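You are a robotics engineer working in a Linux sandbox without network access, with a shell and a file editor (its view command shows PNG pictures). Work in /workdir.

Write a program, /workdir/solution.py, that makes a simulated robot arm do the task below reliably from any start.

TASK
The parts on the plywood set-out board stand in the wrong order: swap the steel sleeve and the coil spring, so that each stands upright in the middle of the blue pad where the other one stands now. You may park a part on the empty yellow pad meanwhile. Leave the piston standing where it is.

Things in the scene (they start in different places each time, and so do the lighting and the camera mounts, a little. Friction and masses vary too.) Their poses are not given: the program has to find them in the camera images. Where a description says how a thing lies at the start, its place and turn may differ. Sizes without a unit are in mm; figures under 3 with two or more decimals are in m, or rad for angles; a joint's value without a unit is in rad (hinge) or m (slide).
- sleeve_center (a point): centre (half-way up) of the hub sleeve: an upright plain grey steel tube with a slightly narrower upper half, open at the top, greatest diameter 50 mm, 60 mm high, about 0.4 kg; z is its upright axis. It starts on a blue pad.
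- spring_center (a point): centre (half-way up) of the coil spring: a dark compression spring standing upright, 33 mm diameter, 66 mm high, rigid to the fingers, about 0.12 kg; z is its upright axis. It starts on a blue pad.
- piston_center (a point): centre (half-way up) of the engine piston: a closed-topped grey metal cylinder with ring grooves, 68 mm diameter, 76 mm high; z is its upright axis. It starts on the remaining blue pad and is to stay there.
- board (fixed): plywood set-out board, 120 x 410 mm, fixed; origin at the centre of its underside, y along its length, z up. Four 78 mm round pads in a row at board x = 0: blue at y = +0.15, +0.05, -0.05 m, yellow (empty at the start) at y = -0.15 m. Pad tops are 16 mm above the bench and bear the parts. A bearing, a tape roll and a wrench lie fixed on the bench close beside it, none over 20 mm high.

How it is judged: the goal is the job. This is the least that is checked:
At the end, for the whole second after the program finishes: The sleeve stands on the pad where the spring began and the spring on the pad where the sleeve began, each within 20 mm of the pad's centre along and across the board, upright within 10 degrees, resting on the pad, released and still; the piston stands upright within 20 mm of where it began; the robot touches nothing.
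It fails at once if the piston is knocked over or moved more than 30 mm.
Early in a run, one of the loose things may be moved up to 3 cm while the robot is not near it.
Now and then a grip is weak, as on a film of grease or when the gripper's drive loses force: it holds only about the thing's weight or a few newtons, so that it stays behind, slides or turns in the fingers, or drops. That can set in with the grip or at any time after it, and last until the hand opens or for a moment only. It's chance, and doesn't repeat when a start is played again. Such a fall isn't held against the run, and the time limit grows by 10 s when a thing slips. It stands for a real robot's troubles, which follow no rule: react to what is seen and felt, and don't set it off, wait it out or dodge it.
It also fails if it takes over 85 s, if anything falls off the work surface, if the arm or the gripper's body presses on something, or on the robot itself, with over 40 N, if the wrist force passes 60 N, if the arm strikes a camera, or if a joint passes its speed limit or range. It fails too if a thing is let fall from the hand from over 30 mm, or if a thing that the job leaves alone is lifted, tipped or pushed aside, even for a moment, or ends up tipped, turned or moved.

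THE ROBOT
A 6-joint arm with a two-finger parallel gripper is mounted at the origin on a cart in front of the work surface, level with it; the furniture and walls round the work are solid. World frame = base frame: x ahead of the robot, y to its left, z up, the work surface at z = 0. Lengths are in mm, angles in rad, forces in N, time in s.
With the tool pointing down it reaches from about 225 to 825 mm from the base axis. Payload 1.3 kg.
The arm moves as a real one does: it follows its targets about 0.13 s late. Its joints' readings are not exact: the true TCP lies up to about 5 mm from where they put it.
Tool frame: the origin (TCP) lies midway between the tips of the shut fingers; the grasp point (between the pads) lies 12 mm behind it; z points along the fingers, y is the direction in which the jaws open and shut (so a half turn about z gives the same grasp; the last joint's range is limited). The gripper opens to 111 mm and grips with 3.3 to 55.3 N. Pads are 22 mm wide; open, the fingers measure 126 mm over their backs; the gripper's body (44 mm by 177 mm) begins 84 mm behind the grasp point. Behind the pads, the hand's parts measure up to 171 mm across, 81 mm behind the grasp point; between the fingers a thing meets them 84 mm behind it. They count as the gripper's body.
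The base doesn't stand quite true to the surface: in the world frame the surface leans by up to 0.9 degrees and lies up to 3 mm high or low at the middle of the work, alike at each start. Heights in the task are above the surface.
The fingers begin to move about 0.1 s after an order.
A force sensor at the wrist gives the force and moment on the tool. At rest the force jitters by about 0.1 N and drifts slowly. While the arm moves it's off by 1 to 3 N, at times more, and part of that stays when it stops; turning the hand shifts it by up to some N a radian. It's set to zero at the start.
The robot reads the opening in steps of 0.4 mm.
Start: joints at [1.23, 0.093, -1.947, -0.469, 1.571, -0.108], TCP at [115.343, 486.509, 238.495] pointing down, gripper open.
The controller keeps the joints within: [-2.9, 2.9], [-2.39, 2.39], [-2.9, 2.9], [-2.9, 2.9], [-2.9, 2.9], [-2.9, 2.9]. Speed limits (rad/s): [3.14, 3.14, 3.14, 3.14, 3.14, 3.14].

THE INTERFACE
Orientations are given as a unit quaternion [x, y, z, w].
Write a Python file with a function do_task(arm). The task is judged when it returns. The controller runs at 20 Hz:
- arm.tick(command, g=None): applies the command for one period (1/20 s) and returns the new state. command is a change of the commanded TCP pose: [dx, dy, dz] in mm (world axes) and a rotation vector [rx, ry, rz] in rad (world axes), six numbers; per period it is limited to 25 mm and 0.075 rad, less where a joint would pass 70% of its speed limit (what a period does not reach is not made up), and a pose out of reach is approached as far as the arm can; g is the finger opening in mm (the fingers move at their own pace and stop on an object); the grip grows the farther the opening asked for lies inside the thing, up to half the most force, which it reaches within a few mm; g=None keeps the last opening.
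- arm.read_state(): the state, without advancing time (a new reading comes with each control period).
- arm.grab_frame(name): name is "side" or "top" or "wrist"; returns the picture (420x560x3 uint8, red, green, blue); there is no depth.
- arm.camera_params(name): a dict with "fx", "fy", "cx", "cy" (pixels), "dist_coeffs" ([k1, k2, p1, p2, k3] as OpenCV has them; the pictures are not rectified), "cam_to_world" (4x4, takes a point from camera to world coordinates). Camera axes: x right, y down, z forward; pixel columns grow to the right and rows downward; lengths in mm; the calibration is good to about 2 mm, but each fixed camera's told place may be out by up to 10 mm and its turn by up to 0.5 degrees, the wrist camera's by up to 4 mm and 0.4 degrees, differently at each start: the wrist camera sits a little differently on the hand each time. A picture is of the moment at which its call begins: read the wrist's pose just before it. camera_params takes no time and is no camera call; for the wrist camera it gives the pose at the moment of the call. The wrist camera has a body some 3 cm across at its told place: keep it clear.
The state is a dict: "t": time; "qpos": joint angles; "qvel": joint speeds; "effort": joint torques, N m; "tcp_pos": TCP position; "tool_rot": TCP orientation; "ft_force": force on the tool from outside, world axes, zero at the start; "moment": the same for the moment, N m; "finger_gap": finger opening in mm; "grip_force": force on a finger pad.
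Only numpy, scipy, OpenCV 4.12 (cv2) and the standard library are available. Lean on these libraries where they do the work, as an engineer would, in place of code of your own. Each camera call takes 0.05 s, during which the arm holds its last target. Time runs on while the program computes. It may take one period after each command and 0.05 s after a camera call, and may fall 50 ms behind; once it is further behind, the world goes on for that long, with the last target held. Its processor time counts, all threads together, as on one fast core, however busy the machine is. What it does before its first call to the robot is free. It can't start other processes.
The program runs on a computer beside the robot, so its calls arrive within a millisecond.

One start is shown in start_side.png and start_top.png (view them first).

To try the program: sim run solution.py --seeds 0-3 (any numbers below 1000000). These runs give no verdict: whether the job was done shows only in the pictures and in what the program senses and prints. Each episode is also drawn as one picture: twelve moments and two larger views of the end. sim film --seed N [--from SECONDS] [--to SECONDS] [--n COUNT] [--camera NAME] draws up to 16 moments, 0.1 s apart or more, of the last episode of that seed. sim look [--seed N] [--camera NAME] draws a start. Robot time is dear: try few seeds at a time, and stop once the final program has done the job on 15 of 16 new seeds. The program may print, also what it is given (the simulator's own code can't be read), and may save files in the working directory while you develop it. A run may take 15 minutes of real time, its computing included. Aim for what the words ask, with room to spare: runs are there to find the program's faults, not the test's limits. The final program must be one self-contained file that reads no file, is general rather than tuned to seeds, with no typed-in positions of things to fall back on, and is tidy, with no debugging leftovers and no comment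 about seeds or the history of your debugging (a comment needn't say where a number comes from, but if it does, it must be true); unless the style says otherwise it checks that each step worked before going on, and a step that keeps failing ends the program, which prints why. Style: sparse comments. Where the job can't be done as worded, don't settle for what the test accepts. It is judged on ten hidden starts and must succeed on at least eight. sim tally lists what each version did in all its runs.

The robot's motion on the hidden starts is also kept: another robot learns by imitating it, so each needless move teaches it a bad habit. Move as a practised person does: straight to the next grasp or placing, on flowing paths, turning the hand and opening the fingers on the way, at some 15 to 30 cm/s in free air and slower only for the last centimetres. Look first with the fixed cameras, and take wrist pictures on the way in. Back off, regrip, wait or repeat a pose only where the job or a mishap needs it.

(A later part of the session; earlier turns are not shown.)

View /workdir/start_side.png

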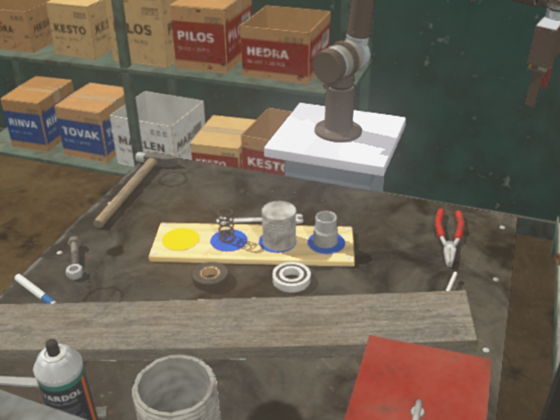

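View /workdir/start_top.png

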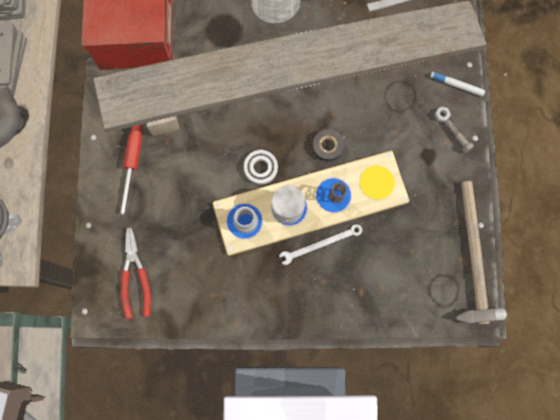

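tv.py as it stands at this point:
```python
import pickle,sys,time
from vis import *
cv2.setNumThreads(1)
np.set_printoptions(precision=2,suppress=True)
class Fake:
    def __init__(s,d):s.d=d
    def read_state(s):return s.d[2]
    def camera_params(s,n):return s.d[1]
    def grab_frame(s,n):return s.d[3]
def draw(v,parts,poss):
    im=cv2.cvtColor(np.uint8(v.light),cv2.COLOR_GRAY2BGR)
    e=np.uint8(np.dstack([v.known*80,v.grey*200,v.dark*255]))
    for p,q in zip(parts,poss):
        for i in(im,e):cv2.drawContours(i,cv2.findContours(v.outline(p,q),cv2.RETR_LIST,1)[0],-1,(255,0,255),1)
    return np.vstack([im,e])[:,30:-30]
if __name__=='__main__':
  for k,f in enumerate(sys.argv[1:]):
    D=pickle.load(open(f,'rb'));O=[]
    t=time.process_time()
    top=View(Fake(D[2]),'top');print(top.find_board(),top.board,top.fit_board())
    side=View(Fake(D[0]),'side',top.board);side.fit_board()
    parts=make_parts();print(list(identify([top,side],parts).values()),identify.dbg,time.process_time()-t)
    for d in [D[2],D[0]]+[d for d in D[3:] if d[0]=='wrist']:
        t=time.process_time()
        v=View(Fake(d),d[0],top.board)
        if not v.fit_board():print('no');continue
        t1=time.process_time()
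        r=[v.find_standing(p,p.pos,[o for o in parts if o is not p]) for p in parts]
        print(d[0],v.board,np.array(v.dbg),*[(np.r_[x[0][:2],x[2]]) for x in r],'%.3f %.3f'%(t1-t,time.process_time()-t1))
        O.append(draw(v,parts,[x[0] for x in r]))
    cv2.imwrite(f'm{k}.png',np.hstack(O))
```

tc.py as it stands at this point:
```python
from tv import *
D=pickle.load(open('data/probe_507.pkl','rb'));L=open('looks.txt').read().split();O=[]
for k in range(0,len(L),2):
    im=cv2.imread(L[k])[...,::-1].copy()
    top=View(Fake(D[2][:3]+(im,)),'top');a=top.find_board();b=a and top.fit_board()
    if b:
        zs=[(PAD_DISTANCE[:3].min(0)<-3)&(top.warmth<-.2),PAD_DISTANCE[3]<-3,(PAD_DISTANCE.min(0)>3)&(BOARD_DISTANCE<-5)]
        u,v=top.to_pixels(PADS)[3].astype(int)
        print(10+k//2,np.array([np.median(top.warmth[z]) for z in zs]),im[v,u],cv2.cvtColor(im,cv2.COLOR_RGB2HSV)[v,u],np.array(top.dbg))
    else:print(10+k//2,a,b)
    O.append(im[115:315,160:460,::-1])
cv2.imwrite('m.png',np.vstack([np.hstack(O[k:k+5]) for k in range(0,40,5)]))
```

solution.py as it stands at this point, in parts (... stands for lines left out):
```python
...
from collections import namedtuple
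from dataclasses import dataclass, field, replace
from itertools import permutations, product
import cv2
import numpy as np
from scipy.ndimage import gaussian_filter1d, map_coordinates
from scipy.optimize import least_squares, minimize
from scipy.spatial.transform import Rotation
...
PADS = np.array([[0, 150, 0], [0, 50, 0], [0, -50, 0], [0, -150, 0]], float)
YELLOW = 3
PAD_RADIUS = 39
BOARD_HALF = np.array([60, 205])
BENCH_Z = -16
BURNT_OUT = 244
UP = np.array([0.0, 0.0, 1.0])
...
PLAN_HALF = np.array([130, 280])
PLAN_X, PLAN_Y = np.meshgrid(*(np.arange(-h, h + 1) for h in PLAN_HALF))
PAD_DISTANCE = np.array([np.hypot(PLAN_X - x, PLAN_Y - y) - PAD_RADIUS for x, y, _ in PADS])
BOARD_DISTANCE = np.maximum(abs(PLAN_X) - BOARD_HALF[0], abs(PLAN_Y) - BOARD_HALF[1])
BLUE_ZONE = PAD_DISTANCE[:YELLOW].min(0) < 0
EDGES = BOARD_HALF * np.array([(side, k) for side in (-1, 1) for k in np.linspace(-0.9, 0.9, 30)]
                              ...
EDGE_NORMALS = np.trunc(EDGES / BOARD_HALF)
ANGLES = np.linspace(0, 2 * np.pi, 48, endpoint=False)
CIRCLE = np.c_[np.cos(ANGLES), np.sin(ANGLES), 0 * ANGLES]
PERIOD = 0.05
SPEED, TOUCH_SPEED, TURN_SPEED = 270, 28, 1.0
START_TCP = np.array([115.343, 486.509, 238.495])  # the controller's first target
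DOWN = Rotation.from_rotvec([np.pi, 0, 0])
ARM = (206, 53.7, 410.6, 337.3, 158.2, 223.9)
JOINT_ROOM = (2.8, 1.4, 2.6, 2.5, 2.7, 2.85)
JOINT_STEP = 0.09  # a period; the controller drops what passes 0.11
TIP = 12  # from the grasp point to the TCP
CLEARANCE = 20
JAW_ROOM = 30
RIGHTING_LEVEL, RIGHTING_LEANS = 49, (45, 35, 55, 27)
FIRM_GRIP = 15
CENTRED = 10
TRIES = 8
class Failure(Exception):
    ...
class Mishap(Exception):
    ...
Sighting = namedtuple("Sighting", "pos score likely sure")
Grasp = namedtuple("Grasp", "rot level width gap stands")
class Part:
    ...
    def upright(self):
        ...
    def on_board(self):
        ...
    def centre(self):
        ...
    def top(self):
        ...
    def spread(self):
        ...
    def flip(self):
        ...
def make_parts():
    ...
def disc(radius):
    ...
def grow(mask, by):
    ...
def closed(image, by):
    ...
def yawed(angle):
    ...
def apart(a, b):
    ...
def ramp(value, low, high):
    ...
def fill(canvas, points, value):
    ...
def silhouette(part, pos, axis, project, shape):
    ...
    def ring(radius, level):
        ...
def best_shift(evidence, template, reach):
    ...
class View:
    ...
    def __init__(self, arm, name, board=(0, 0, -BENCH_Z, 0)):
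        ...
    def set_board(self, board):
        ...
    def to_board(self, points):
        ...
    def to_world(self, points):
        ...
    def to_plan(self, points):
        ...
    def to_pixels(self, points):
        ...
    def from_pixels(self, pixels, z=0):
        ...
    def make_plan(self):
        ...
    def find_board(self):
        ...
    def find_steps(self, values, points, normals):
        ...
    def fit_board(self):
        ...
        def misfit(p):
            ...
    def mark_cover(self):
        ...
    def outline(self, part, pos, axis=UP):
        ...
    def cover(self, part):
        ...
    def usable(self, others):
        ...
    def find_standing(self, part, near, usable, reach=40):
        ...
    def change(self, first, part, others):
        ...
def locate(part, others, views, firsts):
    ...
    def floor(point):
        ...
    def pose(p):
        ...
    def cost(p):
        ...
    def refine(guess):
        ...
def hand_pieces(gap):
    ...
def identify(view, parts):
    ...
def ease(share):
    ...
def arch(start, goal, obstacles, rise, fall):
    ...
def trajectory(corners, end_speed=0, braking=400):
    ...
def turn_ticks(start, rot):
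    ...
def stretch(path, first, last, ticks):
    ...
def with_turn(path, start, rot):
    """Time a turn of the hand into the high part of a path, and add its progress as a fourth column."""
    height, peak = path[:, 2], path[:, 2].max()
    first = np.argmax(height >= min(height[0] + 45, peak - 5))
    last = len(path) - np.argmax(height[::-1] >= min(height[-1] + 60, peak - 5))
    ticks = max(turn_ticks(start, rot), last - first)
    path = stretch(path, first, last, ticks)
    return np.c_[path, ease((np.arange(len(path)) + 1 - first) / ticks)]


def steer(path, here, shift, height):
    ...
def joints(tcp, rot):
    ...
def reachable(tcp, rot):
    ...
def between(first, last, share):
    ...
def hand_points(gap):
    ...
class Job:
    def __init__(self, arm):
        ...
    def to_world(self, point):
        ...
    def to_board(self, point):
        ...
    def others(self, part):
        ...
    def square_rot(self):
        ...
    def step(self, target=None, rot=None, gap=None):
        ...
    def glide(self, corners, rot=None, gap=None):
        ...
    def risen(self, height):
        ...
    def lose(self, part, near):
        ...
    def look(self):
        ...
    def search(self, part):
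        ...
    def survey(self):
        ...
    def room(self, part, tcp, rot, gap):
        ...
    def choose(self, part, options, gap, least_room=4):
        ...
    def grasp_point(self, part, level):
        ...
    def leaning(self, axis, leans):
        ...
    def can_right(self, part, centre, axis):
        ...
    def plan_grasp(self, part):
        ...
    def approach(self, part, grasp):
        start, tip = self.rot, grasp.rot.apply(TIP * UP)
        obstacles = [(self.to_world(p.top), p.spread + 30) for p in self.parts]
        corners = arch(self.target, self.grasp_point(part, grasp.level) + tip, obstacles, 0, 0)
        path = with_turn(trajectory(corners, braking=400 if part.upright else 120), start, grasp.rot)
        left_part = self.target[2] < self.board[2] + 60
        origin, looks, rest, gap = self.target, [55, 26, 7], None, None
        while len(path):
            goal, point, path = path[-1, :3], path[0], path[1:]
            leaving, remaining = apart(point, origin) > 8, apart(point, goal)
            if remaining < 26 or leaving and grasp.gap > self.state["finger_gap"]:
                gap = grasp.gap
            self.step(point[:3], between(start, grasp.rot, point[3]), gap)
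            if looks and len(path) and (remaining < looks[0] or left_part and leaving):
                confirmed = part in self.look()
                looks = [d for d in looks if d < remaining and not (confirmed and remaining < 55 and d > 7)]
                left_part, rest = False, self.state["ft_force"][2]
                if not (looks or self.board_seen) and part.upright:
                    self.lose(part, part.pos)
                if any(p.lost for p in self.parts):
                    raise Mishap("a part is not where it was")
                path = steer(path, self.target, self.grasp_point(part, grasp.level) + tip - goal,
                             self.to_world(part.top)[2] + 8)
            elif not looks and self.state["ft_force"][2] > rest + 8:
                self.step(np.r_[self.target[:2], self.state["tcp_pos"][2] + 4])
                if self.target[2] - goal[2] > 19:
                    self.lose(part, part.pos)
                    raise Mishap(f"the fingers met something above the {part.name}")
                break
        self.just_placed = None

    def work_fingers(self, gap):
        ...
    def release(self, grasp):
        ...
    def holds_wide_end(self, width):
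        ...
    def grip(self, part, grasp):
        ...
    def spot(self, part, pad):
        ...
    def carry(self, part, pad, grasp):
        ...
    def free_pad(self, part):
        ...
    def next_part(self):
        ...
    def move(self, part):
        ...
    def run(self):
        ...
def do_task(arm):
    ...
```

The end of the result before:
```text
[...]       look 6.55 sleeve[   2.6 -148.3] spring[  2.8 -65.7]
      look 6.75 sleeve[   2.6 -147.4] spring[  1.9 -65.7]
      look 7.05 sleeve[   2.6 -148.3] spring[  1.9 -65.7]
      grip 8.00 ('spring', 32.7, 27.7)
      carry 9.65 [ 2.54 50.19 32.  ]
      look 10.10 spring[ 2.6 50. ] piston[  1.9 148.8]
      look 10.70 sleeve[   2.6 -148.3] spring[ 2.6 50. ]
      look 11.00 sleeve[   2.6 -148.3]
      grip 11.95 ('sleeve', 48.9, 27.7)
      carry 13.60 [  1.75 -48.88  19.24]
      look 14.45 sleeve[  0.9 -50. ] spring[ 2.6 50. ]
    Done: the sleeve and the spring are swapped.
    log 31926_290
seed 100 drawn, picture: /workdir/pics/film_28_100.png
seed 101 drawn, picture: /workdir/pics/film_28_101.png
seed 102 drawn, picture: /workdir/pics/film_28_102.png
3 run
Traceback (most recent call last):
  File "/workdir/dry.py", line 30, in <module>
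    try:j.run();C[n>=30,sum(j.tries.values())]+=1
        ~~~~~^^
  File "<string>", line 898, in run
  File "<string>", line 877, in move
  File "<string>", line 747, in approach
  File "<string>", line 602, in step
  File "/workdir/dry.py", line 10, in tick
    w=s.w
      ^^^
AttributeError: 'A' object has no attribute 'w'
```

```bash
cd /workdir; python3 - <<'E'
s=open('solution.py').read()
def rep(a,b):
    global s
    assert s.count(a)==1,(a,s.count(a))
    s=s.replace(a,b)
rep("height >= min(height[0] + 45, peak - 5)","height >= peak - 5")
rep("height[-1] + 60, peak","height[-1] + 75, peak")
rep('''        corners = arch(self.target, self.grasp_point(part, grasp.level) + tip, obstacles, 0, 0)
''','''        left_part = self.target[2] < self.board[2] + 70
        rise = 95 if left_part and (grasp.rot * start.inv()).magnitude() > 0.5 else 0
        corners = arch(self.target, self.grasp_point(part, grasp.level) + tip, obstacles, rise, 0)
''')
rep("        left_part = self.target[2] < self.board[2] + 60\n","")
s=s.replace("left_part","from_below")
open('solution.py','w').write(s)
E
sed -i 's/a.g=111;/a.g=111;a.w=30;/' dry.py; python3 dry.py; sed -n '1,/^class Job/p' solution.py
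```

```text
Counter({(True, 3): 99, (False, 3): 30, (True, 4): 30, 'the hand cannot get at the sleeve': 1})
[13.5   0.02  1.23  0.82  2.47  1.35  1.57  2.33 -1.48 16.4 ] [13.5   0.05  1.23  1.15  2.78  2.53  2.65  2.86 -0.52 33.35]
"""Swap the sleeve and the spring on the set-out board, by way of the yellow pad."""
from collections import namedtuple
from dataclasses import dataclass, field, replace
from itertools import permutations, product

import cv2
import numpy as np
from scipy.ndimage import gaussian_filter1d, map_coordinates
from scipy.optimize import least_squares, minimize
from scipy.spatial.transform import Rotation

# Board frame: origin mid-board at the height of the pad tops, y along the row.
PADS = np.array([[0, 150, 0], [0, 50, 0], [0, -50, 0], [0, -150, 0]], float)
YELLOW = 3
PAD_RADIUS = 39
BOARD_HALF = np.array([60, 205])
BENCH_Z = -16
BURNT_OUT = 244
UP = np.array([0.0, 0.0, 1.0])

# A plan is a picture warped onto the plane of the pads, at 1 mm a pixel.
PLAN_HALF = np.array([130, 280])
PLAN_X, PLAN_Y = np.meshgrid(*(np.arange(-h, h + 1) for h in PLAN_HALF))
PAD_DISTANCE = np.array([np.hypot(PLAN_X - x, PLAN_Y - y) - PAD_RADIUS for x, y, _ in PADS])
BOARD_DISTANCE = np.maximum(abs(PLAN_X) - BOARD_HALF[0], abs(PLAN_Y) - BOARD_HALF[1])
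BLUE_ZONE = PAD_DISTANCE[:YELLOW].min(0) < 0
EDGES = BOARD_HALF * np.array([(side, k) for side in (-1, 1) for k in np.linspace(-0.9, 0.9, 30)]
                              + [(k, side) for side in (-1, 1) for k in np.linspace(-0.7, 0.7, 10)])
EDGE_NORMALS = np.trunc(EDGES / BOARD_HALF)
ANGLES = np.linspace(0, 2 * np.pi, 48, endpoint=False)
CIRCLE = np.c_[np.cos(ANGLES), np.sin(ANGLES), 0 * ANGLES]

PERIOD = 0.05
SPEED, TOUCH_SPEED, TURN_SPEED = 270, 28, 1.0
START_TCP = np.array([115.343, 486.509, 238.495])  # the controller's first target
DOWN = Rotation.from_rotvec([np.pi, 0, 0])
ARM = (206, 53.7, 410.6, 337.3, 158.2, 223.9)
JOINT_ROOM = (2.8, 1.4, 2.6, 2.5, 2.7, 2.85)
JOINT_STEP = 0.09  # a period; the controller drops what passes 0.11
TIP = 12  # from the grasp point to the TCP
CLEARANCE = 20
JAW_ROOM = 30
RIGHTING_LEVEL, RIGHTING_LEANS = 49, (45, 35, 55, 27)
FIRM_GRIP = 15
CENTRED = 10
TRIES = 8


class Failure(Exception):
    """The job cannot go on."""


class Mishap(Exception):
    """A step went wrong in a way that a new try may mend."""


Sighting = namedtuple("Sighting", "pos score likely sure")
Grasp = namedtuple("Grasp", "rot level width gap stands")


@dataclass(eq=False)
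class Part:
    name: str
    radius: float
    top_radius: float
    bore: float
    height: float
    grip_height: float = 0
    dark: bool = False
    solidity: float = 1  # share of its outline that it hides
    pos: np.ndarray = None  # middle of the foot, board frame
    axis: np.ndarray = field(default_factory=UP.copy)
    lost: bool = False

    @property
    def upright(self):
        return self.axis[2] > 0.9

    @property
    def on_board(self):
        return self.upright and abs(self.pos[2]) < 8

    @property
    def centre(self):
        return self.pos + self.axis * self.height / 2

    @property
    def top(self):
        return self.centre + UP * (self.height / 2 if self.upright else self.radius)

    @property
    def spread(self):
        return self.radius if self.upright else np.hypot(self.radius, self.height / 2)

    def flip(self):
        self.pos, self.axis = self.pos + self.axis * self.height, -self.axis


def make_parts():
    return (Part("sleeve", 24.5, 21.5, 18.5, 60, grip_height=30),
            Part("spring", 16.5, 16.5, 12, 66, grip_height=42, dark=True, solidity=0.5),
            Part("piston", 34, 34, 0, 76))


def disc(radius):
    return cv2.getStructuringElement(cv2.MORPH_ELLIPSE, (2 * radius + 1,) * 2)


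def grow(mask, by):
    return cv2.dilate(mask, disc(by))


def closed(image, by):
    return cv2.morphologyEx(image, cv2.MORPH_CLOSE, disc(by))


def yawed(angle):
    return Rotation.from_rotvec(angle * UP)


def apart(a, b):
    return np.linalg.norm(a[..., :2] - b[..., :2], axis=-1)


def ramp(value, low, high):
    return np.clip((value - low) / (high - low), 0, 1)


def fill(canvas, points, value):
    hull = cv2.convexHull(np.round(points * 16).astype(np.int32))
    cv2.fillConvexPoly(canvas, hull, value, cv2.LINE_8, 4)


def silhouette(part, pos, axis, project, shape):
    circle = Rotation.from_euler("yz", [np.arccos(axis[2]), np.arctan2(axis[1], axis[0])]).apply(CIRCLE[::2])

    def ring(radius, level):
        return project(pos + radius * circle + level * part.height * axis)

    mask = np.zeros(shape, np.uint8)
    fill(mask, np.r_[ring(part.radius, 0), ring(part.radius, 0.5)], 1)
    fill(mask, np.r_[ring(part.top_radius, 0.5), ring(part.top_radius, 1)], 1)
    if part.bore:
        area, hole = cv2.intersectConvexConvex(*(np.float32(ring(part.bore, k)) for k in (0, 1)))
        if area > 1:
            fill(mask, hole, 0)
    return mask


def best_shift(evidence, template, reach):
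    """The (x, y) shift that lays a template best on the evidence, and its score."""
    x, y, w, h = cv2.boundingRect(np.uint8(template != 0))
    if not w:
        return np.zeros(2), 0.0
    window = np.pad(np.float32(evidence), reach)[y:y + h + 2 * reach, x:x + w + 2 * reach]
    scores = cv2.matchTemplate(window, np.float32(template[y:y + h, x:x + w]), cv2.TM_CCORR)
    _, score, _, at = cv2.minMaxLoc(cv2.GaussianBlur(scores, (0, 0), 1))
    return np.array(at, float) - reach, score


class View:
    """One picture, with the board's pose (x, y, z, yaw) as this camera sees it."""

    def __init__(self, arm, name, board=(0, 0, -BENCH_Z, 0)):
        self.name = name
        self.state = arm.read_state()
        params = arm.camera_params(name)
        self.image = arm.grab_frame(name)
        self.matrix = np.array([[params["fx"], 0, params["cx"]],
                                [0, params["fy"], params["cy"]], [0, 0, 1]])
        self.dist = np.array(params["dist_coeffs"], float)
        self.camera = np.array(params["cam_to_world"], float)
        self.parts = []
        self.set_board(board)

    def set_board(self, board):
        self.board = np.array(board, float)
        self.turn = yawed(self.board[3]).as_matrix()
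        self.eye = self.to_board(self.camera[:3, 3])
        self.to_camera = self.camera[:3, :3].T @ self.turn

    def to_board(self, points):
        return (points - self.board[:3]) @ self.turn

    def to_world(self, points):
        return points @ self.turn.T + self.board[:3]

    def to_plan(self, points):
        rays = points - self.eye
        return self.eye[:2] - rays[:, :2] * self.eye[2] / np.minimum(rays[:, 2:], -1) + PLAN_HALF

    def to_pixels(self, points):
        local = (points - self.eye) @ self.to_camera.T
        return cv2.projectPoints(local, np.zeros(3), np.zeros(3), self.matrix, self.dist)[0][:, 0]

    def from_pixels(self, pixels, z=0):
        flat = cv2.undistortPoints(np.float64(pixels).reshape(-1, 1, 2), self.matrix, self.dist)
        rays = np.c_[flat[:, 0], np.ones(len(flat))] @ self.to_camera
        return self.eye + rays * (z - self.eye[2]) / rays[:, 2:]

    def make_plan(self):
        corner = np.r_[-PLAN_HALF, 0] - self.eye
        to_ray = self.to_camera @ np.c_[[1, 0, 0], [0, 1, 0], corner]
        u, v = cv2.initUndistortRectifyMap(self.matrix, self.dist, np.linalg.inv(to_ray), np.eye(3),
                                           PLAN_X.shape[::-1], cv2.CV_32FC1)
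        red, _, blue = cv2.split(np.float32(cv2.remap(self.image, u, v, cv2.INTER_LINEAR)))
        self.light = np.maximum(red, blue)
        self.warmth = (red - blue) / (red + blue + 10)
        rows, cols = self.image.shape[:2]
        seen = np.uint8((u > 0) & (u < cols - 1) & (v > 0) & (v < rows - 1))
        tool = Rotation.from_quat(self.state["tool_rot"])
        for piece in hand_pieces(self.state["finger_gap"]):
            fill(seen, self.to_plan(self.to_board(tool.apply(piece) + self.state["tcp_pos"])), 0)
        self.seen = seen > 0

    def find_board(self):
        """Rough pose: the yellow blob from which a row of three blue pads runs."""
        hsv = cv2.cvtColor(self.image, cv2.COLOR_RGB2HSV)
        blue = cv2.findNonZero(cv2.inRange(hsv, (98, 80, 70), (122, 255, 255)))
        pad_area = np.pi * (PAD_RADIUS * self.matrix[0, 0] / self.eye[2]) ** 2
        centres = []
        for saturation in (90, 115, 140):
            _, _, stats, middles = cv2.connectedComponentsWithStats(
                cv2.inRange(hsv, (22, saturation, 120), (42, 255, 255)))
            centres += list(middles[abs(stats[:, cv2.CC_STAT_AREA] / pad_area - 1) < 0.5])
        if blue is None or not centres:
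            return False
        blue = self.from_pixels(blue[::4])
        yaws = np.radians(np.arange(-180, 180, 2))
        best = 0
        for yellow in self.from_pixels(centres):
            x, y = (blue - yellow).T[:2, :, None]
            across, along = x * np.cos(yaws) + y * np.sin(yaws), y * np.cos(yaws) - x * np.sin(yaws)
            votes = sum(np.sqrt((across ** 2 + (along - d) ** 2 < PAD_RADIUS ** 2).sum(0))
                        for d in PADS[:YELLOW, 1] - PADS[YELLOW, 1])
            if votes.max() > best:
                best, yaw = votes.max(), yaws[votes.argmax()]
                board = np.r_[self.to_world(yellow - yawed(yaw).apply(PADS[YELLOW])), yaw]
        if best:
            self.set_board(board)
        return best > 0

    def find_steps(self, values, points, normals):
        """Where a plan's values rise most along each normal, and the warmth and light on either side."""
        spokes = points[:, None] + normals[:, None] * np.arange(-14, 15)[:, None]
        at = np.moveaxis(spokes + PLAN_HALF, 2, 0)[::-1]
        slope = gaussian_filter1d(map_coordinates(values, at, order=1), 1.2, order=1)
        row, step = np.arange(len(spokes)), slope[:, 4:-4].argmax(1) + 4
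        sides = at[:, row, [step - 4, step + 4]]
        seen, warmth, light = (map_coordinates(m, sides, order=0) for m in (self.seen, self.warmth, self.light))
        return spokes[row, step], seen.all(0), warmth, light

    def fit_board(self):
        """Refine the board's pose on its edges and the pads' rims; False if too little of them shows."""
        self.make_plan()
        pale = self.seen & (self.warmth > 0.06) & (self.light > 0.6 * self.light.max())
        if not pale.any():
            return False
        woody = min(0.65 * np.percentile(self.warmth[pale], 35), 0.1)
        colour = (self.warmth < -0.15) * self.seen - 0.5 * (pale & (self.warmth > woody))
        layout = 1.5 * BLUE_ZONE - 0.5 * (BOARD_DISTANCE < 0)
        shift = 2 * best_shift(colour[::2, ::2], layout[::2, ::2], 22)[0]

        rims, centres = [], []
        for index, pad in enumerate(PADS[:, :2]):
            points, good, (inner, outer), light = self.find_steps(
                -self.warmth if index == YELLOW else self.warmth,
                pad + shift + PAD_RADIUS * CIRCLE[:, :2], CIRCLE[:, :2])
            good &= (inner > np.maximum(outer + 0.12, 0.26)) if index == YELLOW else (inner < -0.15)
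            good &= (outer > woody) | (light[1] > BURNT_OUT) & (outer > -0.02)
            rims += list(points[good])
            centres += [pad] * good.sum()
        if len(rims) < 12:
            return False
        edges, good, warmth, light = self.find_steps(-self.light, EDGES + shift, EDGE_NORMALS)
        reaches = (EDGES * EDGE_NORMALS).sum(1)
        good &= ((warmth[0] > woody) | (light[0] > BURNT_OUT)) & (light[1] < 0.6 * light[0])
        good &= EDGE_NORMALS @ self.eye[:2] < reaches + 0.08 * self.eye[2]  # its side face is hidden
        rays, centres = np.r_[rims, edges[good]] - self.eye[:2], np.array(centres)

        def misfit(p):
            x, y, z, yaw = p[:4]
            points = self.eye[:2] + rays * (1 - z / self.eye[2]) - (x, y)
            on_rims, on_edges = np.split(points @ yawed(yaw).as_matrix()[:2, :2], [len(rims)])
            return np.r_[np.hypot(*(on_rims - centres).T) - PAD_RADIUS - p[4],
                         (on_edges * EDGE_NORMALS[good]).sum(1) - reaches[good] - p[5],
                         z / 8, yaw * 30, np.tile(p[4:], 3)]  # p[4:] is the wood's glare past its edges

        fit = least_squares(misfit, np.r_[shift, 0, 0, 0, 0], loss="cauchy",
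                            x_scale=[1, 1, 3, 0.01, 1, 1], ftol=1e-4, max_nfev=25)
        close = abs(fit.fun[:len(rays)]) < 2
        if close[:len(rims)].sum() < max(10, len(rims) / 2) or close.sum() < 24:
            return False
        self.set_board(np.r_[self.to_world(fit.x[:3]), self.board[3] + fit.x[3]])
        self.make_plan()
        self.mark_cover()
        return True

    def mark_cover(self):
        """Mark where something grey, or something dark, hides the board's own colours."""
        blur = 1.5 if self.name == "wrist" else 2.5
        wood = (PAD_DISTANCE.min(0) > blur) & (BOARD_DISTANCE < -2 * blur)
        blue, yellow = PAD_DISTANCE[:YELLOW].min(0) < -blur, PAD_DISTANCE[YELLOW] < -blur
        self.grey, self.dark, self.known = np.zeros((3, *wood.shape), np.float32)
        for zone, sign, limits in ((blue, -1, (0.28, 0.45)), (yellow, 1, (0.3, 0.7)), (wood, 1, (0.07, 0.25))):
            zone = zone & self.seen
            if zone.any():
                colour, light = sign * self.warmth[zone], self.light[zone]
                light = light / max(np.percentile(light, 85), 1)
                bare = np.clip(np.percentile(colour[light >= min(light.max(), 0.9)], 70), *limits)
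                self.grey[zone] = ramp(colour, 0.65 * bare, 0.33 * bare)
                self.dark[zone] = ramp(light, 0.55, 0.35)
                self.known[zone] = 1
        self.grey[self.light > BURNT_OUT] = 0

    def outline(self, part, pos, axis=UP):
        return silhouette(part, pos, axis, self.to_plan, PLAN_X.shape)

    def cover(self, part):
        return closed(np.maximum(self.dark, 0.6 * self.grey), 3) if part.dark else self.grey

    def usable(self, others):
        hidden = np.zeros(PLAN_X.shape, np.uint8)
        for other in others:
            hidden |= self.outline(other, other.pos, other.axis)
        return self.known * (grow(hidden, 2) == 0)

    def find_standing(self, part, near, usable, reach=40):
        """The best place for the part, upright on the board, within reach of a point."""
        cover = self.cover(part)
        evidence = (cover - part.solidity / 2) * usable
        pos = np.r_[near[:2], 0.0]
        for span in (reach, 6):
            shift, score = best_shift(evidence, self.outline(part, pos), span)
            pos[:2] += shift * (1 - part.height / 2 / self.eye[2])
        outline = self.outline(part, pos)
        inside, around = outline * usable, (grow(outline, 9) - grow(outline, 3)) * usable
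        filled, spilt = ((cover * zone).sum() / max(zone.sum(), 400) for zone in (inside, around))
        likely = inside.sum() > 0.4 * outline.sum() and filled > 0.62 * part.solidity and spilt < 0.13
        return Sighting(pos, score, likely, likely and filled > 0.5 and spilt < 0.08)

    def change(self, first, part, others):
        """For each pixel, the evidence that it now shows the part, on the board or off it."""
        rows, cols = shape = self.image.shape[:2]
        spots = self.from_pixels(np.dstack(np.meshgrid(range(cols), range(rows))))
        spots = np.float32(spots[:, :2]).reshape(rows, cols, 2)
        vacated, hidden = (
            grow(sum(silhouette(p, p.pos, p.axis, self.to_pixels, shape) for p in parts), 2) > 0
            for parts in (first.parts, others))
        now, then = (cv2.GaussianBlur(np.float32(v.image).max(2), (0, 0), 0.7) + 1 for v in (self, first))
        then *= np.median(now / then)
        on_board = (abs(spots) < BOARD_HALF).all(2)
        hidden |= vacated & ~on_board
        if part.dark:
            behind = np.minimum(closed(now, 10), np.where(vacated, 255, then))
            wire = (behind - now) / np.maximum(behind - 0.65 * np.median(now), 25)
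            evidence = (closed(ramp(wire, 0.15, 0.33) * ~hidden, 5) - 0.35) * np.where(on_board, 1, 0.4)
        else:
            evidence = ramp(now / then, 1.08, 1.25) + 0.5 * ramp(now / then, 0.92, 0.8) - 0.5
            plan = cv2.remap((self.grey - 0.5) * self.known, spots + np.float32(PLAN_HALF), None, cv2.INTER_LINEAR)
            evidence = np.where(on_board, plan, evidence)
        evidence[hidden] = 0
        piston = first.parts[-1]
        if np.linalg.norm(piston.pos - others[-1].pos) < 4:
            crown = silhouette(piston, piston.pos, UP, self.to_pixels, shape) > 0
            evidence[crown] = 0.5 * closed(ramp(abs(now / then - 1), 0.12, 0.25), 3)[crown]
        evidence[np.linalg.norm(spots, axis=2) > 450] = -1
        return evidence


def locate(part, others, views, firsts):
    """Fit a fallen part's pose to the fixed cameras' pictures; (foot, axis), or None."""
    piston = others[-1]
    evidence = [view.change(first, part, others) for view, first in zip(views, firsts)]

    def floor(point):
        tops = [p.pos[2] + p.height for p in others
                if p.upright and apart(point, p.pos) < p.radius + part.radius - 8]
        return max(tops + [0 if (abs(point[:2]) < BOARD_HALF).all() else BENCH_Z])

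    def pose(p):
        """p is the centre and, for a lying part, 30 times its heading and pitch."""
        axis = UP if len(p) == 3 else Rotation.from_euler("yz", p[:2:-1] / 30).apply([1, 0, 0])
        return p[:3] - axis * part.height / 2, axis

    def cost(p):
        pos, axis = pose(p)
        score = sum(cv2.mean(e, mask)[0] * cv2.countNonZero(mask) for e, mask in zip(
            evidence, (silhouette(part, pos, axis, v.to_pixels, v.image.shape[:2]) for v in views)))
        rest, pitch = (part.height / 2, 0) if len(p) == 3 else (part.radius, p[4])
        return abs(p[2] - rest - floor(p[:3])) + 2 * abs(pitch) - score

    def refine(guess):
        simplex = guess + 8 * np.eye(len(guess) + 1, len(guess), -1)
        return minimize(cost, guess, method="Nelder-Mead",
                        options=dict(initial_simplex=simplex, xatol=0.5, fatol=2, maxfev=160))

    blobs = cv2.GaussianBlur(evidence[0], (0, 0), part.radius / 4)
    feet = [views[0].find_standing(part, pad, views[0].usable(others), 52).pos for pad in PADS]
    guesses = [foot + UP * part.height / 2 for foot in feet + [piston.top]]
    for _ in range(3):
        peak = cv2.minMaxLoc(blobs)[3]
        cv2.circle(blobs, peak, int(part.radius / 2), -1, -1)
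        for level in (0, BENCH_Z, piston.height):
            guesses.append(views[0].from_pixels(peak, level + part.height / 2)[0])
            centre = views[0].from_pixels(peak, level + part.radius)[0]
            guesses += [np.r_[centre, 30 * heading, 0] for heading in ANGLES[:24:3]]
    guesses.sort(key=cost)
    fits = [refine(guess) for size in (3, 5) for guess in [g for g in guesses if len(g) == size][:3]]
    fits += [refine(fit.x + [0, 0, 0, 30 * np.pi, -2 * fit.x[4]]) for fit in fits[3:]]
    best = min(fits, key=lambda fit: fit.fun)
    return pose(best.x) if best.fun < -15 else None


def hand_pieces(gap):
    """Corners of the two fingers and the gripper's body, tool frame."""
    fingers = [[(x * width, side * (gap / 2 + y), z) for x in (-1, 1)
                for z, width, back in ((3, 14, 12), (-96, 18, 34)) for y in (-4, back)] for side in (-1, 1)]
    body = [(x, y, z) for x in (-19, 19) for y in (-90, 90) for z in (-97, -140)]
    return np.array([*fingers, body], float)


def identify(view, parts):
    """Give each part its place, and return the pad of each."""
    found = {(part, pad): view.find_standing(part, PADS[pad], view.known, 34)
             for part in parts for pad in range(YELLOW)}
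    pads = max(permutations(range(YELLOW)), key=lambda pads: sum(found[key].score for key in zip(parts, pads)))
    for part, pad in zip(parts, pads):
        if found[part, pad].score <= 0:
            raise Failure(f"the {part.name} is not to be seen on a blue pad")
        part.pos = found[part, pad].pos
    return dict(zip(parts, pads))


def ease(share):
    share = np.clip(share, 0, 1)
    return share * share * (3 - 2 * share)


def arch(start, goal, obstacles, rise, fall):
    """Corners of the tautest path that leaves upward, clears (top, radius) obstacles and comes down."""
    span = max(apart(goal, start), 1e-3)
    ahead = (goal - start)[:2] / span
    marks = {0.0: start[2] + rise, span: goal[2] + fall}
    for top, radius in obstacles:
        along = (top - start)[:2] @ ahead
        aside = np.linalg.norm((top - start)[:2] - along * ahead)
        half = np.sqrt(max((radius + CLEARANCE) ** 2 - aside ** 2, 0))
        if half and -half < along < span + half:
            for edge in (along - half, along + half):
                at = float(np.clip(edge, 0, span))
                squeeze = min(abs(at - edge), CLEARANCE)
                marks[at] = max(marks.get(at, -np.inf), top[2] + CLEARANCE + squeeze)
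    corners, at = [start], 0.0
    while True:
        corners.append(np.r_[start[:2] + at * ahead, marks[at]])
        if at == span:
            return corners + [goal]
        at = max((m for m in marks if m > at), key=lambda m: (round((marks[m] - marks[at]) / (m - at), 6), m))


def trajectory(corners, end_speed=0, braking=400):
    """One point a period along a path with its corners rounded."""
    kept = [corners[0]]
    for corner in corners[1:]:
        if np.linalg.norm(corner - kept[-1]) > 0.5:
            kept.append(corner)
    if len(kept) < 2:
        return np.array(corners[-1:])
    points, t = [kept[0]], np.linspace(0, 1, 40)[:, None]
    for i in range(1, len(kept) - 1):
        legs = [(kept[j] - kept[i], 0.85 if j in (0, len(kept) - 1) else 0.49) for j in (i - 1, i + 1)]
        back, on = (leg * min(share, 50 / np.linalg.norm(leg)) for leg, share in legs)
        points += list(kept[i] + back * (1 - t) ** 2 + on * t ** 2)
    points = np.array(points + kept[-1:])
    length = np.r_[0, np.cumsum(np.linalg.norm(np.diff(points, axis=0), axis=1))]
    s, step = np.linspace(0, length[-1], int(length[-1] / 1.5) + 5, retstep=True)
    points = np.column_stack([np.interp(s, length, column) for column in points.T])
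    bend = np.linalg.norm(np.gradient(np.gradient(points, step, axis=0), step, axis=0), axis=1)
    square = np.minimum(SPEED ** 2, 1100 / (bend + 1e-9))
    square = np.minimum(square, end_speed ** 2 + 2 * braking * (s[-1] - s))
    square[0] = 0
    gain = 2 * 700 * s
    square = np.minimum.accumulate(square - gain) + gain
    square = np.minimum.accumulate((square + gain)[::-1])[::-1] - gain
    pace = np.sqrt(np.maximum(square, 0))
    time = np.r_[0, np.cumsum(2 * step / (pace[1:] + pace[:-1]))]
    ticks = np.linspace(0, time[-1], int(np.ceil(time[-1] / PERIOD)) + 1)[1:]
    return np.column_stack([np.interp(ticks, time, column) for column in points.T])


def turn_ticks(start, rot):
    return int(1.5 * (rot * start.inv()).magnitude() / TURN_SPEED / PERIOD) + 1


def stretch(path, first, last, ticks):
    """Slow a section of a path so that it lasts at least so many periods."""
    section = path[first:last]
    at = np.linspace(0, len(section) - 1, max(ticks, len(section)))
    slowed = np.column_stack([np.interp(at, range(len(section)), column) for column in section.T])
    return np.r_[path[:first], slowed, path[first + len(section):]]


def with_turn(path, start, rot):
    """Time a turn of the hand into the high part of a path, and add its progress as a fourth column."""
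    height, peak = path[:, 2], path[:, 2].max()
    first = np.argmax(height >= peak - 5)
    last = len(path) - np.argmax(height[::-1] >= min(height[-1] + 75, peak - 5))
    ticks = max(turn_ticks(start, rot), last - first)
    path = stretch(path, first, last, ticks)
    return np.c_[path, ease((np.arange(len(path)) + 1 - first) / ticks)]


def steer(path, here, shift, height):
    """Bend the rest of a path onto a shifted goal; a large shift is made good above the given height."""
    path, ticks = np.r_[[np.r_[here, path[0, 3]]], path], 8
    size = np.hypot(*shift[:2])
    if size > 6:
        above = max(np.flatnonzero(path[:, 2] > height), default=0) + 1
        ticks = max(above, int(2 + size / 4))
        path = stretch(path, 0, above, ticks)
    path[:, :3] += shift * ease(np.arange(len(path)) / min(ticks, len(path) - 1))[:, None]
    return path[1:]


def joints(tcp, rot):
    """The arm's joint angles for a pose, elbow up."""
    shoulder_z, offset, upper, fore, link_length, hand = ARM
    x, y, z = rot.as_matrix().T
    wrist = tcp - hand * z
    bearing = np.arctan2(wrist[1], wrist[0]) - np.arcsin(min(offset / np.hypot(*wrist[:2]), 1))
    out, hinge, _ = yawed(bearing).as_matrix().T
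    link = np.cross(z, hinge)
    span = wrist - link_length * link / np.linalg.norm(link) - offset * hinge - shoulder_z * UP
    elbow = np.arccos(np.clip((span @ span - upper ** 2 - fore ** 2) / (2 * upper * fore), -1, 1))
    shoulder = np.arctan2(span @ out, span[2]) - np.arctan2(fore * np.sin(elbow), upper + fore * np.cos(elbow))
    return np.array([bearing, shoulder, -elbow, np.arctan2(link @ out, link[2]) - shoulder - elbow,
                     np.arccos(-hinge @ z), np.arctan2(-hinge @ x, -hinge @ y)])


def reachable(tcp, rot):
    angles = abs(joints(tcp, rot))
    return angles[2] > 0.45 and (angles < JOINT_ROOM).all()


def between(first, last, share):
    return Rotation.from_rotvec((last * first.inv()).as_rotvec() * share) * first


def hand_points(gap):
    """Points over the fingers, the gripper's body and the camera, tool frame."""
    fingers = [(x, side * (gap / 2 + y), -back) for x in (-11, 0, 11) for side in (-1, 1)
               for back in range(0, 96, 15) for y in (0, 8 + back / 5)]
    body = [(x, y, z) for x in (-22, 22) for y in range(-88, 89, 22) for z in (-93, -130)]
    return np.array(fingers + body + [(88, 16, -148)], float)


class Job:
```

```bash
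cd /workdir; for s in $(seq 50 89); do sim look --seed $s --camera top; done | awk '{print $2}' > looks2.txt
cat > tid.py <<'E'
import pickle
exec(open('solution.py').read())
from tv import Fake
D=pickle.load(open('data/probe_507.pkl','rb'));L=open('looks.txt').read().split()[::2]+open('looks2.txt').read().split();r=[];O=[];m=[]
for f in L:
    im=cv2.imread(f);v=View(Fake(D[2][:3]+(im[...,::-1].copy(),)),'top');assert v.find_board() and v.fit_board(),f
    P=make_parts();h=identify(v,P);r.append('%d%d'%(h[P[0]],h[P[1]]))
    S=np.array([[v.find_standing(p,PADS[i],v.known,34).score for i in range(3)] for p in P]);t=sorted(S[[0,1,2],k].sum() for k in permutations(range(3)))
    m.append([t[-1]-t[-2],*S[[0,1,2],list(h.values())]])
    for p,c in zip(P,[(0,255,0),(0,0,255),(255,0,255)]):cv2.drawContours(im,cv2.findContours(silhouette(p,p.pos,UP,v.to_pixels,(420,560)),0,1)[0],-1,c,1)
    O.append(im[115:315,160:460])
print(*r[:40]);print(np.min(m,0))
cv2.imwrite('m.png',np.vstack([np.hstack(O[k:k+5]) for k in range(40,80,5)]))
E
python3 tid.py && sim run solution.py --seeds 200-207
```

View /workdir/m.png

```text
12 20 02 01 12 10 02 20 20 02 12 21 10 20 01 12 20 02 21 20 01 21 12 21 10 01 20 10 02 12 10 20 01 01 21 02 01 02 01 10
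[ 680.8   369.24  142.   1766.77]
seed 200: ran (17.6 s)
  peaks (forces smoothed over 0.04 s; joint_speed as a share of its limit): {'wrist_N': 7.37, 'joint_speed': 0.22}
  printed:
    Done: the sleeve and the spring are swapped.
seed 201: ran (17.0 s)
  peaks (forces smoothed over 0.04 s; joint_speed as a share of its limit): {'wrist_N': 5.53, 'joint_speed': 0.24}
  printed:
    Done: the sleeve and the spring are swapped.
seed 202: ran (17.8 s)
  peaks (forces smoothed over 0.04 s; joint_speed as a share of its limit): {'wrist_N': 6.08, 'joint_speed': 0.25}
  printed:
    Done: the sleeve and the spring are swapped.
seed 203: ran (17.25 s)
  peaks (forces smoothed over 0.04 s; joint_speed as a share of its limit): {'wrist_N': 7.71, 'joint_speed': 0.25}
  printed:
    Done: the sleeve and the spring are swapped.
seed 204: ran (17.0 s)
  peaks (forces smoothed over 0.04 s; joint_speed as a share of its limit): {'wrist_N': 8.41, 'joint_speed': 0.26}
  printed:
    Done: the sleeve and the spring are swapped.
seed 205: ran (19.75 s)
  peaks (forces smoothed over 0.04 s; joint_speed as a share of its limit): {'wrist_N': 5.22, 'joint_speed': 0.28}
  printed:
    Trying again: the sleeve slipped from the fingers.
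    Done: the sleeve and the spring are swapped.
seed 206: ran (28.58 s, 1.33 s of it while the program computed)
  peaks (forces smoothed over 0.04 s; joint_speed as a share of its limit): {'wrist_N': 13.85, 'joint_speed': 0.22}
  printed:
    Stopped: there is no room to set the spring down.
seed 207: ran (16.85 s)
  peaks (forces smoothed over 0.04 s; joint_speed as a share of its limit): {'wrist_N': 6.96, 'joint_speed': 0.24}
  printed:
    Done: the sleeve and the spring are swapped.
seed 200 drawn, picture: /workdir/pics/film_36_200.png
seed 201 drawn, picture: /workdir/pics/film_36_201.png
seed 202 drawn, picture: /workdir/pics/film_36_202.png
seed 203 drawn, picture: /workdir/pics/film_36_203.png
seed 204 drawn, picture: /workdir/pics/film_36_204.png
seed 205 drawn, picture: /workdir/pics/film_36_205.png
seed 206 drawn, picture: /workdir/pics/film_36_206.png
seed 207 drawn, picture: /workdir/pics/film_36_207.png
8 run
```

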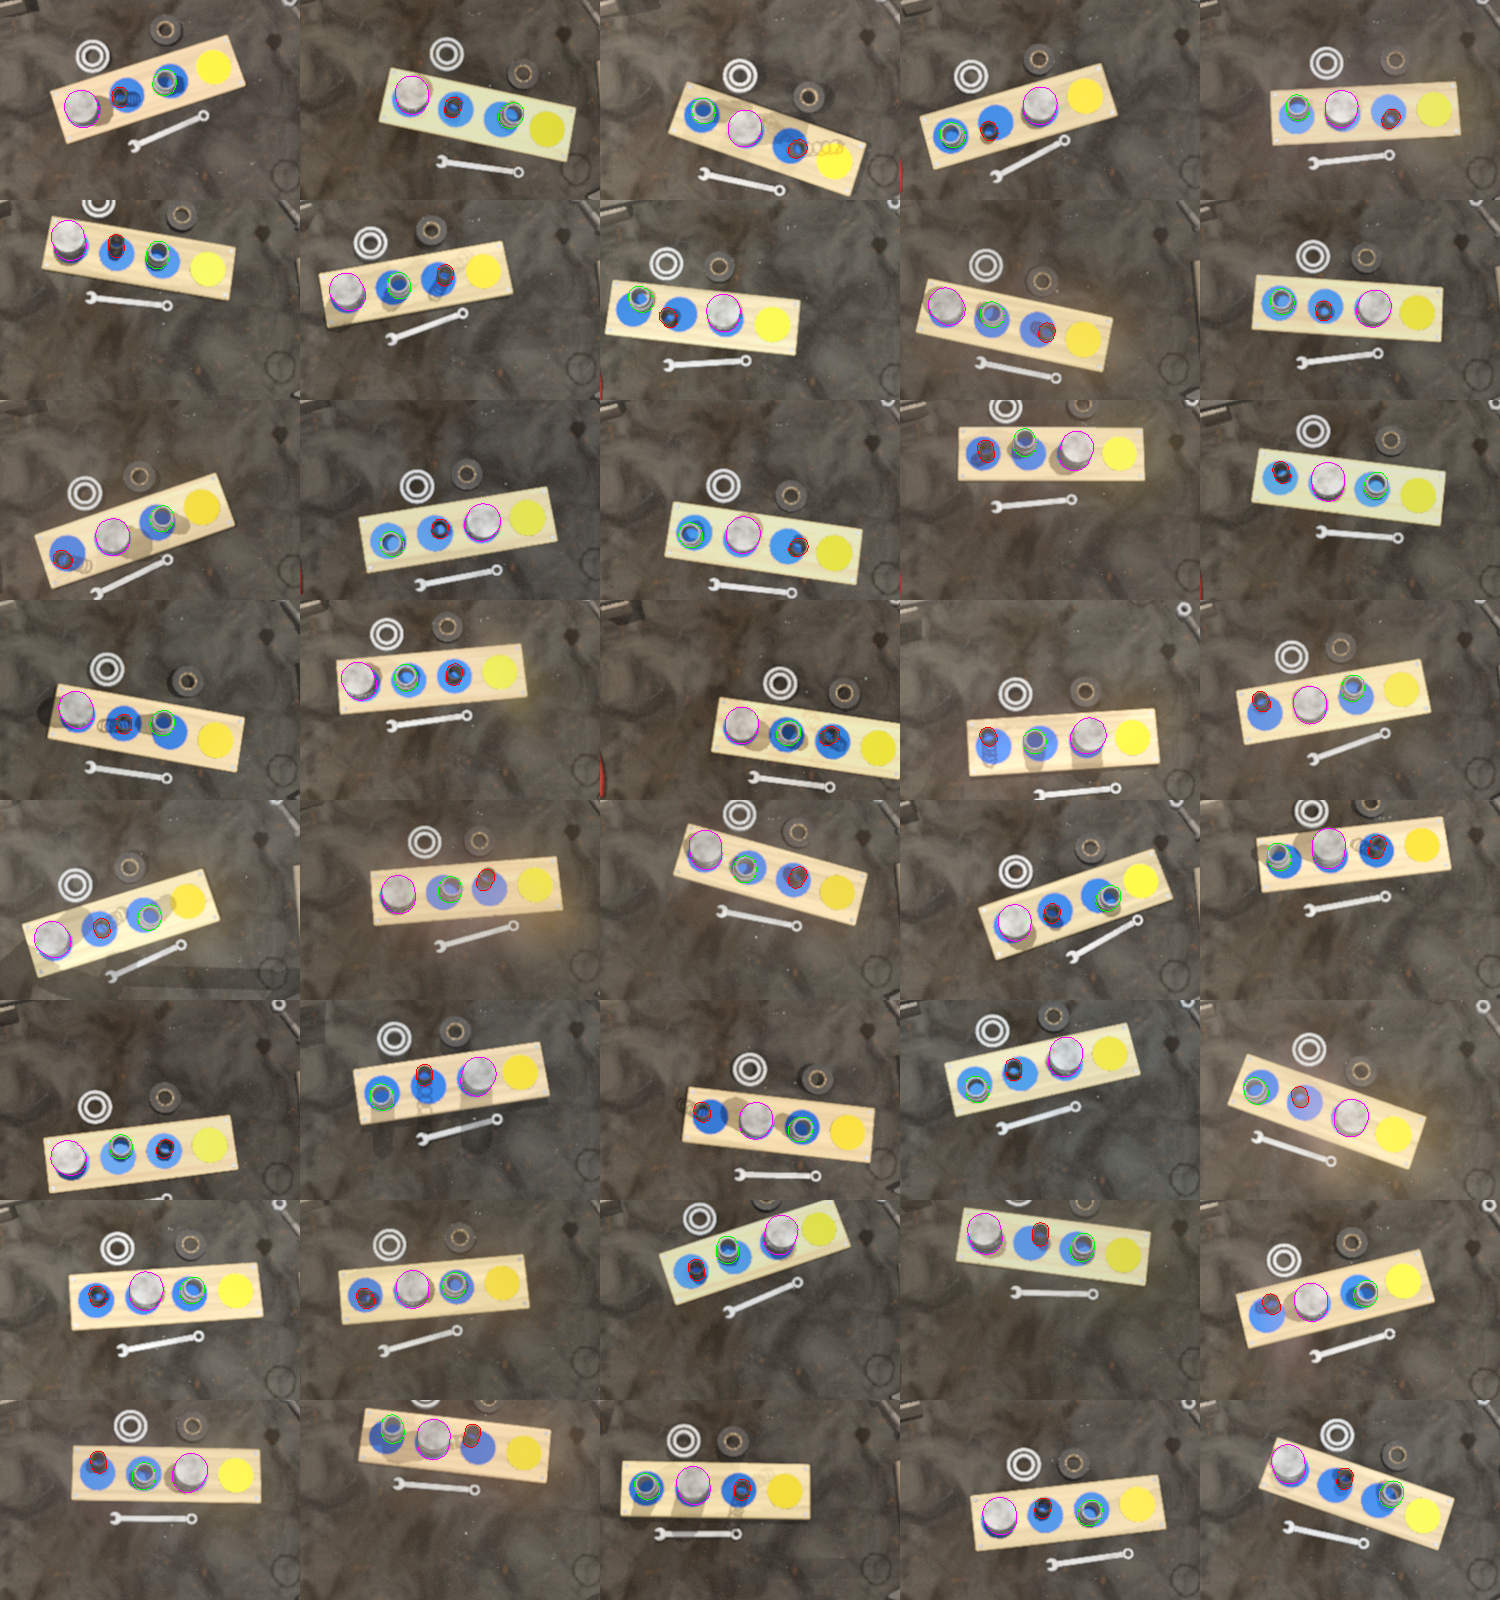

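View /workdir/pics/film_36_206.png

```bash
cd /workdir; cp $(sim film --seed 206 --from 12.6 --to 17.1 --n 16 --camera wrist | awk '{print $2}') m.png
```

View /workdir/m.png

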